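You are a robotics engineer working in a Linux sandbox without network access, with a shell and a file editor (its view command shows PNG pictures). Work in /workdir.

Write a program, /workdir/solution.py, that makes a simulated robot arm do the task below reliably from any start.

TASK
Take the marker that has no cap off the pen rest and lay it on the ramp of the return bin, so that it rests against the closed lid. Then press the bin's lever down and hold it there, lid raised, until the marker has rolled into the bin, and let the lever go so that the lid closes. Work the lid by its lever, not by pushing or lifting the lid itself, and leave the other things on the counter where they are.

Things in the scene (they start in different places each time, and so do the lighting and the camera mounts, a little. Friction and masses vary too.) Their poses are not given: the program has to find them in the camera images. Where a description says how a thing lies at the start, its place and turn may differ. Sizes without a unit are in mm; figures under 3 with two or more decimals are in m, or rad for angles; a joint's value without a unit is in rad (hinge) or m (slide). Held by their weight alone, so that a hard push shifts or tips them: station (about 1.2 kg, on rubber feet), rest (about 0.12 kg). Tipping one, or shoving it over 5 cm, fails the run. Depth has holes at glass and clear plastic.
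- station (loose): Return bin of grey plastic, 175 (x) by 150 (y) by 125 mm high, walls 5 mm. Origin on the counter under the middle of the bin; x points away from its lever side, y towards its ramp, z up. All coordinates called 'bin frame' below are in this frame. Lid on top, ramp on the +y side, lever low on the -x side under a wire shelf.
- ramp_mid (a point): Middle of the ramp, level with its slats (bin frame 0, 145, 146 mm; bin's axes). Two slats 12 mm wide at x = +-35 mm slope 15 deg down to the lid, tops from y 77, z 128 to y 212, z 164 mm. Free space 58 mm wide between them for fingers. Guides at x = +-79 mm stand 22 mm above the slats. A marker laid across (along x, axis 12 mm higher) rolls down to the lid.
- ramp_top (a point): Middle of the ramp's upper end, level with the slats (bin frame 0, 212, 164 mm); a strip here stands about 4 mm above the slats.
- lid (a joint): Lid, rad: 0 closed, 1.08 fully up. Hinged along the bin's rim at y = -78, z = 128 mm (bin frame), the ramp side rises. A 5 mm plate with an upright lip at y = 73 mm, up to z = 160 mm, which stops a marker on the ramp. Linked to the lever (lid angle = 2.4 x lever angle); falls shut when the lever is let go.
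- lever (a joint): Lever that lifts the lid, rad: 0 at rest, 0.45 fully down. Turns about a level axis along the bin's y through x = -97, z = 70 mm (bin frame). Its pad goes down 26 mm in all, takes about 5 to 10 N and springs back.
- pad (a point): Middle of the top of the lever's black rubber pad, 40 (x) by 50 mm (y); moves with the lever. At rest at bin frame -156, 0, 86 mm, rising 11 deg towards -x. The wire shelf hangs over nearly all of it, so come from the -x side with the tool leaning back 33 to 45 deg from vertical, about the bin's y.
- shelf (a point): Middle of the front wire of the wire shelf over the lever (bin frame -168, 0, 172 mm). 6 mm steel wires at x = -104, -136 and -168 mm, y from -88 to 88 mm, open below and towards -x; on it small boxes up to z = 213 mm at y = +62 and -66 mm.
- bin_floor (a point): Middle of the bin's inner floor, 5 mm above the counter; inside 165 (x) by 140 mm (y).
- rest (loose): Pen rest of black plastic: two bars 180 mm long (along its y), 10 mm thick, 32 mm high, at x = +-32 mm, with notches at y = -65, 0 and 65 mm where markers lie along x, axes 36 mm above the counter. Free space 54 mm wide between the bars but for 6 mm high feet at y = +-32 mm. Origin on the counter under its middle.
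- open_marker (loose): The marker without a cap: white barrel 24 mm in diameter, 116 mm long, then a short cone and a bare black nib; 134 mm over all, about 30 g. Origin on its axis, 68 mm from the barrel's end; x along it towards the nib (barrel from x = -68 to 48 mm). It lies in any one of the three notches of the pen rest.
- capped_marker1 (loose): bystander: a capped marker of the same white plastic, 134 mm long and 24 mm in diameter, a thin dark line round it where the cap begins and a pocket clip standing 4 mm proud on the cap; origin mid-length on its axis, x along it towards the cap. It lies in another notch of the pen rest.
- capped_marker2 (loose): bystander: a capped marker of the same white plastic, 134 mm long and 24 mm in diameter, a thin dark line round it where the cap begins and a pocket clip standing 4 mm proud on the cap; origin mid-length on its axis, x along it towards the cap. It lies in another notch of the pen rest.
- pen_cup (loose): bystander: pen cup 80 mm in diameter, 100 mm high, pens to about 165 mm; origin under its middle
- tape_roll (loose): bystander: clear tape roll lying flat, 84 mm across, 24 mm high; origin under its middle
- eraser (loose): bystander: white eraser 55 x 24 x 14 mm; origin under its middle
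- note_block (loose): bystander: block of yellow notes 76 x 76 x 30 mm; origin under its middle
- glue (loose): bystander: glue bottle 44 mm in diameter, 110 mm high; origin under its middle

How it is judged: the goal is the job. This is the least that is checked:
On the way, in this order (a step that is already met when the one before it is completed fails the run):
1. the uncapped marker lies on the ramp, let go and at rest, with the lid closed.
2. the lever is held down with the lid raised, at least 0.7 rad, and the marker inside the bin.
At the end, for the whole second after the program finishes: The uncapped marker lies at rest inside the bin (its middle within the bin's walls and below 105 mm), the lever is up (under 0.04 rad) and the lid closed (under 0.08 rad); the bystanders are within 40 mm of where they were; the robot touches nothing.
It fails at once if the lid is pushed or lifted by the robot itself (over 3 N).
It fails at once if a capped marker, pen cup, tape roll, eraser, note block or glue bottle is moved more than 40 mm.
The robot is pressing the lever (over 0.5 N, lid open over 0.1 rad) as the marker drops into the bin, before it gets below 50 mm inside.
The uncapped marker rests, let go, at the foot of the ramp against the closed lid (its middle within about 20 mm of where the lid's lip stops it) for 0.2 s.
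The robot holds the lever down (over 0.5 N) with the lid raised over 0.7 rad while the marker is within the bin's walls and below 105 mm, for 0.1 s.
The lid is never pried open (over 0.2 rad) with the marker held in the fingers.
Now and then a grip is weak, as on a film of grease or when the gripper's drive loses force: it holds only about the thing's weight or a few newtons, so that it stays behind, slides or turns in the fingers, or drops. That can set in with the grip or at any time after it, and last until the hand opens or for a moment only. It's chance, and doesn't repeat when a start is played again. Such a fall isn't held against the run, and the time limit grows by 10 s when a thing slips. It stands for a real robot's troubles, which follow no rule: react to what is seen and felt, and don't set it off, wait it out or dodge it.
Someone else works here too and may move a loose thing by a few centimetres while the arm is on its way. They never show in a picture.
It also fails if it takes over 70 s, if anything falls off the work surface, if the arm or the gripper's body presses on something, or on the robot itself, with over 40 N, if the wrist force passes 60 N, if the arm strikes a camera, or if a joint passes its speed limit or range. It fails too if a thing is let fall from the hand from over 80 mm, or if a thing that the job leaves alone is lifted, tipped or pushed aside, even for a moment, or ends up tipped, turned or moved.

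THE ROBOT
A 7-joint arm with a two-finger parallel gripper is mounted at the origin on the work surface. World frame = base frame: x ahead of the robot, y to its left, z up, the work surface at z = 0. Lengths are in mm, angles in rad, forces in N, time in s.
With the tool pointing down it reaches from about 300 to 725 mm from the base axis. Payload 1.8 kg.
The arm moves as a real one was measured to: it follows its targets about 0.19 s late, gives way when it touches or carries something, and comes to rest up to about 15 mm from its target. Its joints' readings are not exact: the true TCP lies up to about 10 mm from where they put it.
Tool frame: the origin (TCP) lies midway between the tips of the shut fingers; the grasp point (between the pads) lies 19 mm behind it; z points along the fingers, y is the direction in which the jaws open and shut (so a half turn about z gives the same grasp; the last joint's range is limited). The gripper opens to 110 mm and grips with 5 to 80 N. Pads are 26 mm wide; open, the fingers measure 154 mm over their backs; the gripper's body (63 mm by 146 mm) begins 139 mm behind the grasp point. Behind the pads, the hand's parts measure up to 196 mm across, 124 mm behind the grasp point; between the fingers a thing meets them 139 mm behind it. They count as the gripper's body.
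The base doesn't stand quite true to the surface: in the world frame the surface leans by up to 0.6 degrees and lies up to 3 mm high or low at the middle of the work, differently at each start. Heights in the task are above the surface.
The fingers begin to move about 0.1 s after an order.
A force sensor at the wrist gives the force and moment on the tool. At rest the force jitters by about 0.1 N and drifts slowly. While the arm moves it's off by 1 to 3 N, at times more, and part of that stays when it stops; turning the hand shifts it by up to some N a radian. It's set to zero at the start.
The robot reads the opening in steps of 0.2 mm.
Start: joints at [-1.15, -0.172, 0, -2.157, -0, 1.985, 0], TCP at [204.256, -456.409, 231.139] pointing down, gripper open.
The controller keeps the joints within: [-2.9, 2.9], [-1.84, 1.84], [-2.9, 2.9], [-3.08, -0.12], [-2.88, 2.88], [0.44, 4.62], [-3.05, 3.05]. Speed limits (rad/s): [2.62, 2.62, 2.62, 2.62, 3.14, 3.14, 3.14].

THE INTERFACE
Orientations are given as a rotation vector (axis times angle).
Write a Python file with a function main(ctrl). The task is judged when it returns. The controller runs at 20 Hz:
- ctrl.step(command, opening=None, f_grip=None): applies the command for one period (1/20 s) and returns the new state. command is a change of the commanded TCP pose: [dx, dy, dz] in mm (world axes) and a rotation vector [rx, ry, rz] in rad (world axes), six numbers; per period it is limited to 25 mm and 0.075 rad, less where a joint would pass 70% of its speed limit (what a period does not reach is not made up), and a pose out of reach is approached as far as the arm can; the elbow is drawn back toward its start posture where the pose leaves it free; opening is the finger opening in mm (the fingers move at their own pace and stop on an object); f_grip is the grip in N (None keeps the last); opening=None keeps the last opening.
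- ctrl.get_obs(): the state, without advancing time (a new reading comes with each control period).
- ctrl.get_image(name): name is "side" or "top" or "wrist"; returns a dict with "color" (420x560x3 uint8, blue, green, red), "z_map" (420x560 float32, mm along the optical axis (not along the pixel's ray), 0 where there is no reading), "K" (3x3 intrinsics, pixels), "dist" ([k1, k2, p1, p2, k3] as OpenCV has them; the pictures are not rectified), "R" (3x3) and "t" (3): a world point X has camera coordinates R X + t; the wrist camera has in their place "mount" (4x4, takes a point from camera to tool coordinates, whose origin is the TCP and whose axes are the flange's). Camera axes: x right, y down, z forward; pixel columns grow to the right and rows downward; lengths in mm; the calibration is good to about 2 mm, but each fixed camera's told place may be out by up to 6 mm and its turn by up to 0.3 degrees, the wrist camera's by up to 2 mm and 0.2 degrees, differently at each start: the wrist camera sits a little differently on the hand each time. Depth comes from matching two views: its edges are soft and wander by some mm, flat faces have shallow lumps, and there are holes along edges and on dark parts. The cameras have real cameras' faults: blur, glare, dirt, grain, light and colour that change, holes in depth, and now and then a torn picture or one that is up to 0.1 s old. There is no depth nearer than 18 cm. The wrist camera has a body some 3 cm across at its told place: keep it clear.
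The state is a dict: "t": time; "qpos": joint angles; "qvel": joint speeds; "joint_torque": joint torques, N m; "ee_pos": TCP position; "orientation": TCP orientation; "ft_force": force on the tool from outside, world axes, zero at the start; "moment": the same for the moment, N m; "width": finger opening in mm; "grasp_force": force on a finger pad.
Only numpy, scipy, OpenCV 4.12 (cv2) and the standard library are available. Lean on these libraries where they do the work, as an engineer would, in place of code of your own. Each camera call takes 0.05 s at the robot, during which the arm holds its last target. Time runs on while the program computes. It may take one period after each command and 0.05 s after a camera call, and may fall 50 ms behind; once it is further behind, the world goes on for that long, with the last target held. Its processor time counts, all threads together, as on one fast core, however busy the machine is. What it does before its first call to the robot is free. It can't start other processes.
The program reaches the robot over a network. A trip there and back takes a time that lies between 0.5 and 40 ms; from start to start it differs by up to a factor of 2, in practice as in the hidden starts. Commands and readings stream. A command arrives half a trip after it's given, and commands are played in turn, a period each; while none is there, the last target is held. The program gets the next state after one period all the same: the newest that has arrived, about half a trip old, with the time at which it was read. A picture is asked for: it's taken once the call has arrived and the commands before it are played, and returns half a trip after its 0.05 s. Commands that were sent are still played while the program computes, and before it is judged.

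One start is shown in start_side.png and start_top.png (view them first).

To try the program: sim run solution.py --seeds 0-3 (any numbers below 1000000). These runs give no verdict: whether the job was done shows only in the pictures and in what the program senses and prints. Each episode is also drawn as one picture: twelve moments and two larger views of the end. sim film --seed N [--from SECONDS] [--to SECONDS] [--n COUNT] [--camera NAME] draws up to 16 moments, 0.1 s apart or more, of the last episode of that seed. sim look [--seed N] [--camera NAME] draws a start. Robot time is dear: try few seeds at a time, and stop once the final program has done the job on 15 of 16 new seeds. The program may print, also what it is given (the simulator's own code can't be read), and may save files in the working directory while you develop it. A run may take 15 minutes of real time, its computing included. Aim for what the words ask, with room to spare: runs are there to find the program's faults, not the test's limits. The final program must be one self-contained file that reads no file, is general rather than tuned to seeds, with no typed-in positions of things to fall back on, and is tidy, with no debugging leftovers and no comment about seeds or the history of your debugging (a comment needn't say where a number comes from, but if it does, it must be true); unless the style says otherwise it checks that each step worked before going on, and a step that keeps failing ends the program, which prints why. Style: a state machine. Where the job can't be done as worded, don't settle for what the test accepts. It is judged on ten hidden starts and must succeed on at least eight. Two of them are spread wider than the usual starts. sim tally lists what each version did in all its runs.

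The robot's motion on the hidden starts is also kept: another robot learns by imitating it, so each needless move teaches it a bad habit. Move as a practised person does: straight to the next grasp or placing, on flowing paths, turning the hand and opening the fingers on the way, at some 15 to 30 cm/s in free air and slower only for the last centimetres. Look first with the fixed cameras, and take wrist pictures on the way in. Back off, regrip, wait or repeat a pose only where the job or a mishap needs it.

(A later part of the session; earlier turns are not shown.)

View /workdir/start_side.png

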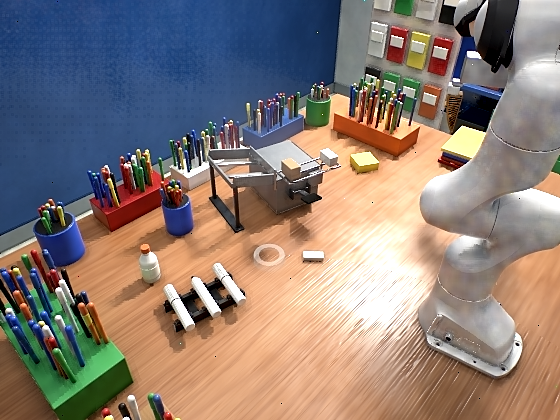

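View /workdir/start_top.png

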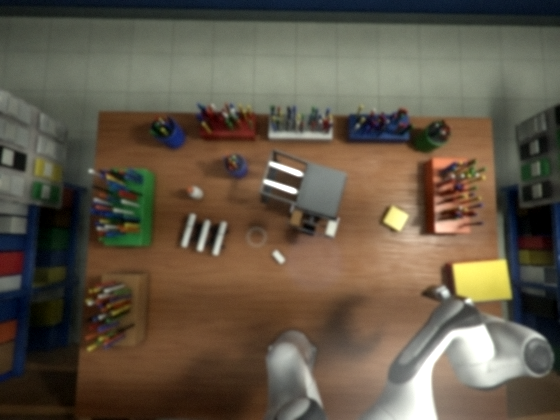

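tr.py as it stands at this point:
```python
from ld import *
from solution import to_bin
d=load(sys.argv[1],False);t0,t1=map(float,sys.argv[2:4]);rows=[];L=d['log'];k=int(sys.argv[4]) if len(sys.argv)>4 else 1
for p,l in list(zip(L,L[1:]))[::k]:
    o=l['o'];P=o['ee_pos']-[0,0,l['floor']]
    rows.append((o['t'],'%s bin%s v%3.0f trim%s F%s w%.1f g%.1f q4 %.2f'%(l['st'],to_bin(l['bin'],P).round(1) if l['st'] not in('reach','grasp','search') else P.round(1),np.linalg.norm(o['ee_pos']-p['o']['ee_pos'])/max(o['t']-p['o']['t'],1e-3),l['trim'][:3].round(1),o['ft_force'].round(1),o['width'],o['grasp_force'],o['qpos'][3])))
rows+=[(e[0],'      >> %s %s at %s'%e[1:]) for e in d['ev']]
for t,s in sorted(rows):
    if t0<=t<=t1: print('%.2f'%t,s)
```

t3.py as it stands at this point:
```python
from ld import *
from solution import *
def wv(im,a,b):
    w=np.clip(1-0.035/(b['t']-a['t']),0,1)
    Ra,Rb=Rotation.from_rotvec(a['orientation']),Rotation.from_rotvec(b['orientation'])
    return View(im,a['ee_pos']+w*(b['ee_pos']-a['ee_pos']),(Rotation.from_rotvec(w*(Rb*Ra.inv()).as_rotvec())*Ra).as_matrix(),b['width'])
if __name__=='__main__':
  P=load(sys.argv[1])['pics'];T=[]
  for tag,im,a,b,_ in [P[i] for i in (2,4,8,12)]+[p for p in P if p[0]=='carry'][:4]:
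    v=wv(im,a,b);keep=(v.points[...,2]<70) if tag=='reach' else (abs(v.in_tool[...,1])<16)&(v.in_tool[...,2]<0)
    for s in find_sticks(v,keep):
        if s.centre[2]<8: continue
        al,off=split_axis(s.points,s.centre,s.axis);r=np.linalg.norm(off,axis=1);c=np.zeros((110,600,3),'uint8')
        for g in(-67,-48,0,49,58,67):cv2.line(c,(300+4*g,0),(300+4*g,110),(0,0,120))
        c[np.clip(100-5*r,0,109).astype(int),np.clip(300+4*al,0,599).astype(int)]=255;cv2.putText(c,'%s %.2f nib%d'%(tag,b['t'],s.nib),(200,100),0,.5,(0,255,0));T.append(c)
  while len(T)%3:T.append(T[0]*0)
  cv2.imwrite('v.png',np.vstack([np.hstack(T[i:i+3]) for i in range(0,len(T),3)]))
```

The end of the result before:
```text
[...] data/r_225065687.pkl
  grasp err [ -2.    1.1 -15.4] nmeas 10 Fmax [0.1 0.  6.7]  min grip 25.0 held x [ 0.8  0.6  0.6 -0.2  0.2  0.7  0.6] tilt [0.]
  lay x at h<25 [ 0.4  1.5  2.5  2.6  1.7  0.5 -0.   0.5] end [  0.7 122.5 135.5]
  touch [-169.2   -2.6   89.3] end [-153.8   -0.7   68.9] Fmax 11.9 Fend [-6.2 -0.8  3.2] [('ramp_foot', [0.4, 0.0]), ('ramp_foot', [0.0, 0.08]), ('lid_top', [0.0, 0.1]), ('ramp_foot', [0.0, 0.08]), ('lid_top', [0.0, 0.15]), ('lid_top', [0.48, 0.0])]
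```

```bash
cd /workdir; python3 tr.py 225012175 8.6 16.5 2 | cut -c1-130; cat > t4.py <<'E'
from t3 import *
class O: pass
for f in sorted(glob.glob('data/r_*pkl')):
    P=load(f)['pics'];j=Job.__new__(Job);j.bin=O();print(f);out=[]
    for tag,im,a,b,bn in P:
        if 11<b['t']<22 and 'mount' in im:
            v=wv(im,a,b);j.bin.value=bn;p=to_bin(bn,v.tcp);out.append('%s(%d,%d)f%.2f/%.2f l%.2f/%.2f'%(tag[:2],p[0],p[2],*j.ramp_foot(v),*j.lid_top(v)))
    print(' '.join(out[:12]+['...']+out[-7:]))
E
python3 t4.py
```

```text
8.65 carry bin[-117.5  225.7  218.5] v245 trim[-0.3 10.2  0.4] F[ 1.2 -0.8  0. ] w21.2 g24.9 q4 -1.88
8.75 carry bin[-101.5  214.5  213.7] v192 trim[ 0.8 11.  -0. ] F[ 0.8  1.  -1.7] w21.2 g24.9 q4 -1.84
8.82       >> bin [ 631.01 -170.81   -1.13   -0.29] at [603.55  53.26 208.02  -0.27   0.02]
8.82       >> held [  1.16   1.22 -17.68   0.02] at [603.55  53.26 208.02  -0.27   0.02]
8.92 carry bin[-74.8 195.4 207.9] v198 trim[ 1.6 11.6  1.2] F[ 0.3  0.3 -0.8] w21.2 g24.9 q4 -1.77
9.02 carry bin[-61.1 184.5 208.5] v174 trim[ 1.9 11.7  3. ] F[-1.1  1.4 -0.8] w21.2 g24.9 q4 -1.72
9.08       >> bin [ 631.81 -171.41   -0.93   -0.3 ] at [632.21  12.09 209.2   -0.28   0.01]
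9.08       >> held [  1.4    0.82 -17.43   0.02] at [632.21  12.09 209.2   -0.28   0.01]
9.18 carry bin[-39.  160.9 213.8] v205 trim[ 2.1 11.8  4.1] F[ 1.5  0.2 -1. ] w21.2 g24.9 q4 -1.64
9.28 carry bin[-27.7 148.5 215.4] v159 trim[ 2.4 11.9  3.8] F[ 0.4 -0.1  0.3] w21.2 g24.9 q4 -1.61
9.35       >> bin [ 632.89 -170.77   -0.65   -0.3 ] at [653.17 -29.94 213.59  -0.3    0.01]
9.35       >> held [  0.99   0.91 -17.49   0.03] at [653.17 -29.94 213.59  -0.3    0.01]
9.45 lay bin[-14.9 132.6 209.1] v115 trim[ 2.7 12.   3.1] F[ 0.6 -0.   0.2] w21.2 g24.9 q4 -1.57
9.55 lay bin[-12.2 128.1 201.1] v 94 trim[ 3.2 12.   3.1] F[ 0.9  0.3 -0.1] w21.2 g24.9 q4 -1.56
9.62       >> bin [ 632.94 -169.41   -0.87   -0.3 ] at [658.81 -46.33 193.73  -0.31  -0.  ]
9.62       >> held [  1.71   1.09 -17.75   0.02] at [658.81 -46.33 193.73  -0.31  -0.  ]
9.72 lay bin[-10.5 126.  184.7] v 97 trim[ 4.7 10.8  3.8] F[ 1.   0.6 -0.2] w21.2 g24.9 q4 -1.56
9.82 lay bin[ -8.9 126.3 176.9] v 75 trim[6.6 8.7 4.2] F[-0.2  0.6 -1.4] w21.2 g24.9 q4 -1.56
9.88       >> bin [ 633.19 -169.63   -0.82   -0.3 ] at [663.07 -47.47 172.47  -0.31  -0.01]
9.88       >> held [  1.22   0.96 -17.8    0.02] at [663.07 -47.47 172.47  -0.31  -0.01]
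9.98 lay bin[ -4.9 124.3 167.5] v 63 trim[7.9 6.9 4.3] F[-0.1  0.8 -0.3] w21.2 g24.9 q4 -1.56
10.08 lay bin[ -2.8 122.4 162.9] v 52 trim[8.5 5.9 4.2] F[ 0.1  0.7 -0.2] w21.2 g24.9 q4 -1.56
10.15       >> bin [ 633.35 -169.86   -0.89   -0.3 ] at [667.58 -53.42 159.23  -0.32  -0.01]
10.15       >> held [  1.18   1.05 -17.92   0.01] at [667.58 -53.42 159.23  -0.32  -0.01]
10.25 lay bin[  0.5 120.9 155.8] v 46 trim[8.6 5.9 4.1] F[ 0.  -0.2 -0.4] w21.2 g24.9 q4 -1.56
10.35 lay bin[  1.7 121.6 152. ] v 41 trim[8.1 6.4 3.8] F[-0.2  0.5 -0.4] w21.2 g24.9 q4 -1.56
10.45 lay bin[  2.6 123.6 148. ] v 48 trim[7.1 6.7 3.3] F[ 0.1  0.8 -0.1] w21.2 g24.9 q4 -1.56
10.55 lay bin[  2.5 125.5 143.4] v 51 trim[5.7 6.5 2.8] F[ 0.5  1.2 -0.5] w21.2 g24.9 q4 -1.56
10.65 lay bin[  1.4 126.3 139. ] v 43 trim[4.4 5.9 2.3] F[ 0.5  1.3 -0.7] w21.2 g24.9 q4 -1.57
10.75 lay bin[  1.4 125.9 136.3] v 25 trim[3.2 5.1 1.8] F[ 0.9  1.1 -0.5] w21.2 g24.9 q4 -1.58
10.85 lay bin[  1.4 124.4 134.7] v 21 trim[2.2 4.5 1.6] F[ 0.4  0.4 -0.1] w21.2 g24.9 q4 -1.59
10.95 lay bin[  1.5 123.  133.8] v 16 trim[1.3 4.5 1.6] F[ 0.7  0.4 -0.2] w21.2 g24.9 q4 -1.59
11.05 lay bin[  1.5 122.3 133.3] v  5 trim[0.5 4.8 1.9] F[ 0.7  0.5 -0.1] w21.2 g24.9 q4 -1.59
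11.15 lay bin[  1.5 122.7 133.2] v  6 trim[-0.3  5.3  2.4] F[ 0.7  0.4 -0.5] w21.2 g25.0 q4 -1.59
11.25 lay bin[  1.4 123.6 133.2] v 10 trim[-1.1  5.5  2.8] F[-0.4  0.9 -0.1] w26.2 g0.0 q4 -1.59
11.35 withdraw bin[  0.8 124.7 133.2] v 13 trim[-2.   5.5  3.3] F[-0.1  0.3  0. ] w40.0 g0.0 q4 -1.59
11.45 withdraw bin[  0.1 125.3 133.4] v  8 trim[-2.7  5.1  3.8] F[ 0.5  0.3 -0.5] w41.7 g0.4 q4 -1.59
11.55 withdraw bin[  0.3 125.  134.3] v 12 trim[-3.4  4.6  4.1] F[ 0.3  0.9 -0.1] w42.0 g0.1 q4 -1.59
11.65 withdraw bin[  1.1 124.4 136.6] v 30 trim[-4.   4.2  4.2] F[ 0.   0.4 -0.6] w42.0 g0.0 q4 -1.59
11.75 withdraw bin[  2.3 123.8 141.3] v 55 trim[-4.9  4.   4.2] F[ 1.   1.  -0.3] w42.0 g0.0 q4 -1.59
11.85 withdraw bin[  1.1 123.2 149. ] v 90 trim[-5.9  4.2  4.3] F[ 0.6 -0.1 -0.5] w42.0 g0.0 q4 -1.59
11.95 withdraw bin[ -1.5 122.9 161.2] v135 trim[-6.3  4.3  4.4] F[0.4 0.8 0.7] w42.0 g0.0 q4 -1.58
12.05 withdraw bin[ -3.5 123.1 176.6] v160 trim[-5.6  4.3  4.5] F[ 0.4  0.8 -0. ] w42.0 g0.0 q4 -1.57
12.12       >> ramp_foot [0.45 0.  ] at [664.88 -50.89 186.07  -0.31   0.  ]
12.22 approach_lever bin[ -7.  121.9 201. ] v137 trim[-4.7  4.1  4.6] F[1.1 0.6 1.1] w42.0 g0.0 q4 -1.56
12.32 approach_lever bin[ -9.  120.  211.7] v102 trim[-5.   3.6  4.3] F[1.8 0.9 0.8] w22.0 g0.0 q4 -1.57
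12.42 approach_lever bin[-18.2 115.2 218.9] v147 trim[-6.3  3.2  2.8] F[1.5 1.5 0.5] w2.7 g0.0 q4 -1.61
12.52 approach_lever bin[-33.4 107.2 225. ] v194 trim[-7.3  2.9  1.2] F[ 2.1 -0.6 -0.6] w0.5 g0.0 q4 -1.69
12.62 approach_lever bin[-52.9  97.  231.2] v240 trim[-7.9  2.8 -0.2] F[ 1.3 -0.5  0.6] w0.5 g0.0 q4 -1.79
12.72 approach_lever bin[-75.4  84.9 237.4] v267 trim[-8.3  2.8 -1.4] F[1.5 0.2 1.1] w0.5 g0.0 q4 -1.91
12.82 approach_lever bin[-98.8  72.4 242.3] v269 trim[-8.7  2.9 -2.5] F[0.4 2.1 1.4] w0.5 g0.0 q4 -2.02
12.93       >> bin [ 646.59 -167.48   -0.62   -0.3 ] at [532.44 -77.13 242.99  -0.32   0.12]
12.97 approach_lever bin[-146.9   45.8  242.5] v255 trim[-8.9  2.9 -3.2] F[-0.1  0.2  0.6] w0.5 g0.0 q4 -2.21
13.07 approach_lever bin[-167.4   35.7  237.8] v220 trim[-8.9  2.6 -2.9] F[-0.3  0.5  1.1] w0.5 g0.0 q4 -2.31
13.19       >> bin [ 645.57 -168.36   -0.79   -0.29] at [477.54 -87.82 229.53  -0.32   0.19]
13.24 approach_lever bin[-191.2   22.5  225.7] v186 trim[-8.9  1.6 -2.2] F[ 0.   1.1 -0. ] w0.5 g0.0 q4 -2.47
13.34 approach_lever bin[-203.8   15.   217. ] v156 trim[-9.4  0.5 -0.7] F[-0.6  0.8 -0.6] w0.5 g0.0 q4 -2.55
13.45       >> bin [ 649.66 -167.65   -0.79   -0.28] at [447.47 -97.53 210.07  -0.32   0.26]
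13.50 approach_lever bin[-213.7    8.1  206.5] v102 trim[-9.8 -0.9  0.4] F[0.  0.5 0.8] w0.5 g0.0 q4 -2.66
13.60 approach_lever bin[-217.     4.9  196.8] v104 trim[-9.9 -1.8  0.9] F[-1.4  0.1  0.3] w0.5 g0.0 q4 -2.72
13.72       >> bin [ 651.19 -165.66   -0.86   -0.28] at [ 443.34 -104.03  184.88   -0.32    0.36]
13.77 approach_lever bin[-213.9    2.3  180. ] v113 trim[-8.7 -2.5  1. ] F[ 0.1  1.  -0.2] w0.5 g0.0 q4 -2.81
13.87 approach_lever bin[-213.7    1.5  168.9] v104 trim[-7.4 -2.9  1.5] F[-1.   0.9 -1. ] w0.5 g0.0 q4 -2.85
13.97       >> bin [ 651.46 -163.3    -0.94   -0.27] at [ 449.53 -107.55  160.74   -0.31    0.44]
14.03 approach_lever bin[-205.9   -0.5  158.3] v 91 trim[-5.2 -3.5  2.1] F[-0.8  0.8  0.6] w0.5 g0.0 q4 -2.90
14.12 approach_lever bin[-201.2   -1.4  150.8] v 85 trim[-4.  -3.8  2.5] F[-0.3  1.1 -0. ] w0.5 g0.0 q4 -2.92
14.24       >> bin [ 652.44 -162.01   -0.85   -0.27] at [ 465.03 -114.36  144.38   -0.3     0.51]
14.29 approach_lever bin[-188.9   -4.5  142.4] v 98 trim[-3.2 -3.9  2.7] F[0.1 1.5 0.1] w0.5 g0.0 q4 -2.94
14.39 press bin[-184.    -5.5  134.7] v 88 trim[-3.4 -3.2  1.9] F[-0.1  0.3 -0.1] w0.5 g0.0 q4 -2.94
14.49 press bin[-177.8   -6.1  128.8] v 87 trim[-3.4 -2.3  1.3] F[0.2 0.7 1. ] w0.5 g0.0 q4 -2.95
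14.59 press bin[-172.2   -6.3  121.7] v 93 trim[-3.3 -1.2  0.3] F[-1.   1.6  1.3] w0.5 g0.0 q4 -2.96
14.69 press bin[-168.    -5.2  112.7] v102 trim[-3.2  0.  -0.2] F[0.1 0.8 1. ] w0.5 g0.0 q4 -2.96
14.79 press bin[-166.1   -2.8  102.7] v105 trim[-2.5  0.8 -0.1] F[-1.   0.8  0.5] w0.5 g0.0 q4 -2.96
14.89 press bin[-165.9   -0.3   93.7] v 87 trim[-0.5  0.7  0.9] F[-0.6  1.5 -0.2] w0.5 g0.0 q4 -2.96
14.99 press bin[-163.5    0.1   89.6] v 41 trim[1.  0.2 1.6] F[-10.4   2.7   9.2] w0.5 g6.4 q4 -2.96
15.09 press bin[-163.3   -0.7   86.6] v 28 trim[1.  0.2 1.6] F[-9.5  3.6  7.1] w0.5 g5.0 q4 -2.95
15.19 press bin[-163.4   -0.8   84. ] v 27 trim[1.  0.2 1.6] F[-8.9  3.4  6.8] w0.5 g5.0 q4 -2.95
15.29 press bin[-163.4   -0.9   80.8] v 33 trim[1.  0.2 1.6] F[-8.6  2.9  7. ] w0.5 g4.8 q4 -2.95
15.39 press bin[-163.6   -0.9   77.1] v 39 trim[1.  0.2 1.6] F[-8.3  2.6  6.8] w0.5 g4.6 q4 -2.95
15.49 press bin[-163.9   -1.    73.3] v 38 trim[1.  0.2 1.6] F[-7.7  3.5  6.4] w0.5 g4.1 q4 -2.95
15.59 press bin[-163.9   -1.2   69.8] v 34 trim[1.  0.2 1.6] F[-7.1  3.5  5.2] w0.5 g3.8 q4 -2.95
15.70       >> lid_top [0.   0.19] at [ 493.88 -119.3    66.03   -0.27    0.59]
15.70       >> ramp_foot [0.   0.07] at [ 493.88 -119.3    66.03   -0.27    0.59]
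15.75 press bin[-163.8   -0.8   66. ] v 22 trim[1.  0.2 1.6] F[-7.   2.6  4.2] w0.5 g3.3 q4 -2.95
15.85 press bin[-163.7   -0.8   64.8] v 10 trim[1.  0.2 1.6] F[-6.8  2.7  4.2] w0.5 g3.2 q4 -2.94
15.97       >> ramp_foot [0. 0.] at [ 494.1  -119.31   63.54   -0.27    0.59]
16.02 press bin[-163.7   -0.8   64.3] v  3 trim[1.  0.2 1.6] F[-6.5  2.   4.4] w0.5 g3.1 q4 -2.94
16.12 press bin[-163.6   -0.8   64.3] v  0 trim[1.  0.2 1.6] F[-6.6  2.3  4.4] w0.5 g3.0 q4 -2.94
16.23       >> ramp_foot [0.   0.03] at [ 494.14 -119.27   63.46   -0.27    0.59]
16.27 press bin[-163.6   -0.7   64.4] v  1 trim[1.  0.2 1.6] F[-6.8  2.   4.1] w0.5 g3.1 q4 -2.94
16.38 press bin[-163.6   -0.7   64.4] v  0 trim[1.  0.2 1.6] F[-6.4  2.2  3.5] w0.5 g3.1 q4 -2.94
16.49       >> ramp_foot [0.   0.03] at [ 494.18 -119.22   63.49   -0.27    0.59]
data/r_224947002.pkl
wi(1,176)f0.42/0.00 l0.71/0.00 ap(-124,245)f0.93/0.00 l0.75/0.00 ap(-174,219)f0.75/0.00 l0.79/0.00 ap(-207,209)f0.53/0.00 l0.48/0.00 ap(-216,191)f0.42/0.00 l0.54/0.00 ap(-214,161)f0.33/0.00 l0.38/0.00 ap(-198,145)f0.35/0.00 l0.44/0.00 pr(-160,69)f0.00/0.03 l0.00/0.21 pr(-160,63)f0.00/0.05 l0.00/0.21 pr(-160,62)f0.00/0.00 l0.00/0.17 pr(-160,62)f0.00/0.03 l0.00/0.19 pr(-160,62)f0.00/0.03 l0.00/0.25 ... ap(-189,145)f0.00/0.07 l0.69/0.00 ap(-206,144)f0.00/0.05 l0.48/0.00 ap(-217,153)f0.00/0.07 l0.27/0.00 ap(-212,192)f0.00/0.10 l0.69/0.00 ap(-210,199)f0.00/0.20 l0.62/0.00 ap(-208,171)f0.00/0.00 l0.58/0.00 ap(-197,147)f0.00/0.00 l0.50/0.00
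data/r_225007617.pkl
wi(-2,179)f0.47/0.00 l0.77/0.00 ap(-116,243)f0.95/0.00 l1.00/0.00 ap(-165,233)f0.88/0.00 l1.00/0.00 ap(-200,213)f0.60/0.00 l0.69/0.00 ap(-215,194)f0.50/0.00 l0.60/0.00 ap(-215,168)f0.40/0.00 l0.56/0.00 ap(-203,149)f0.45/0.00 l0.62/0.00 pr(-156,67)f0.00/0.07 l0.00/0.35 pr(-155,64)f0.00/0.07 l0.00/0.31 le(-190,147)f0.00/0.10 l0.73/0.00 ... ap(-200,213)f0.60/0.00 l0.69/0.00 ap(-215,194)f0.50/0.00 l0.60/0.00 ap(-215,168)f0.40/0.00 l0.56/0.00 ap(-203,149)f0.45/0.00 l0.62/0.00 pr(-156,67)f0.00/0.07 l0.00/0.35 pr(-155,64)f0.00/0.07 l0.00/0.31 le(-190,147)f0.00/0.10 l0.73/0.00
data/r_225010589.pkl
wi(0,178)f0.45/0.00 l0.73/0.00 ap(-119,246)f0.90/0.00 l0.94/0.00 ap(-160,236)f0.93/0.00 l1.00/0.00 ap(-196,216)f0.60/0.00 l0.69/0.00 ap(-213,199)f0.47/0.00 l0.62/0.00 ap(-214,171)f0.45/0.00 l0.56/0.00 ap(-203,151)f0.47/0.00 l0.62/0.00 pr(-162,65)f0.00/0.05 l0.00/0.15 pr(-162,60)f0.00/0.03 l0.00/0.10 pr(-162,59)f0.00/0.00 l0.00/0.08 pr(-162,59)f0.00/0.00 l0.00/0.04 pr(-162,59)f0.00/0.00 l0.00/0.04 ... ap(-191,148)f0.00/0.12 l0.75/0.00 ap(-207,146)f0.00/0.05 l0.50/0.00 ap(-216,155)f0.00/0.10 l0.44/0.00 ap(-209,192)f0.00/0.12 l0.69/0.00 ap(-209,194)f0.00/0.17 l0.75/0.00 ap(-206,165)f0.00/0.05 l0.62/0.00 ap(-194,144)f0.00/0.00 l0.69/0.00
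data/r_225012175.pkl
wi(-4,178)f0.45/0.00 l0.79/0.00 ap(-115,244)f0.97/0.00 l1.00/0.00 ap(-180,234)f0.72/0.00 l0.81/0.00 ap(-208,213)f0.50/0.00 l0.58/0.00 ap(-215,190)f0.47/0.00 l0.56/0.00 ap(-210,163)f0.45/0.00 l0.56/0.00 ap(-195,147)f0.55/0.00 l0.75/0.00 pr(-163,68)f0.00/0.07 l0.00/0.19 pr(-163,64)f0.00/0.00 l0.00/0.19 pr(-163,64)f0.00/0.03 l0.00/0.19 pr(-163,64)f0.00/0.03 l0.00/0.21 pr(-163,64)f0.00/0.03 l0.00/0.23 ... ap(-191,148)f0.00/0.12 l0.75/0.00 ap(-200,147)f0.00/0.07 l0.62/0.00 ap(-211,154)f0.00/0.10 l0.44/0.00 ap(-210,192)f0.00/0.12 l0.69/0.00 ap(-208,199)f0.00/0.20 l0.77/0.00 ap(-207,170)f0.00/0.00 l0.62/0.00 ap(-198,149)f0.00/0.00 l0.69/0.00
data/r_225013547.pkl
wi(-1,177)f0.47/0.00 l0.77/0.00 ap(-119,245)f0.78/0.00 l1.00/0.00 ap(-162,234)f0.65/0.00 l1.00/0.00 ap(-198,215)f0.55/0.00 l0.69/0.00 ap(-214,198)f0.50/0.00 l0.60/0.00 ap(-214,173)f0.45/0.00 l0.56/0.00 ap(-203,150)f0.50/0.00 l0.69/0.00 pr(-165,66)f0.00/0.00 l0.00/0.21 pr(-165,61)f0.00/0.00 l0.00/0.19 pr(-165,60)f0.00/0.00 l0.00/0.12 pr(-165,60)f0.00/0.00 l0.00/0.12 pr(-165,60)f0.00/0.00 l0.00/0.12 ... pr(-165,61)f0.00/0.00 l0.00/0.10 ap(-192,149)f0.00/0.05 l0.73/0.00 ap(-202,148)f0.00/0.07 l0.62/0.00 ap(-211,156)f0.00/0.10 l0.44/0.00 ap(-208,191)f0.00/0.12 l0.75/0.00 ap(-207,193)f0.00/0.17 l0.75/0.00 ap(-206,165)f0.00/0.10 l0.69/0.00
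data/r_225065687.pkl
wi(1,181)f0.40/0.00 l0.65/0.00 ap(-118,244)f0.95/0.00 l0.67/0.00 ap(-164,235)f0.88/0.00 l0.77/0.00 ap(-199,214)f0.55/0.00 l0.46/0.00 ap(-212,196)f0.33/0.00 l0.46/0.00 ap(-213,168)f0.42/0.00 l0.46/0.00 ap(-203,151)f0.35/0.00 l0.46/0.00 pr(-153,70)f0.00/0.07 l0.00/0.10 pr(-153,69)f0.00/0.07 l0.00/0.15 le(-192,140)f0.20/0.00 l0.48/0.00 ... ap(-199,214)f0.55/0.00 l0.46/0.00 ap(-212,196)f0.33/0.00 l0.46/0.00 ap(-213,168)f0.42/0.00 l0.46/0.00 ap(-203,151)f0.35/0.00 l0.46/0.00 pr(-153,70)f0.00/0.07 l0.00/0.10 pr(-153,69)f0.00/0.07 l0.00/0.15 le(-192,140)f0.20/0.00 l0.48/0.00
```

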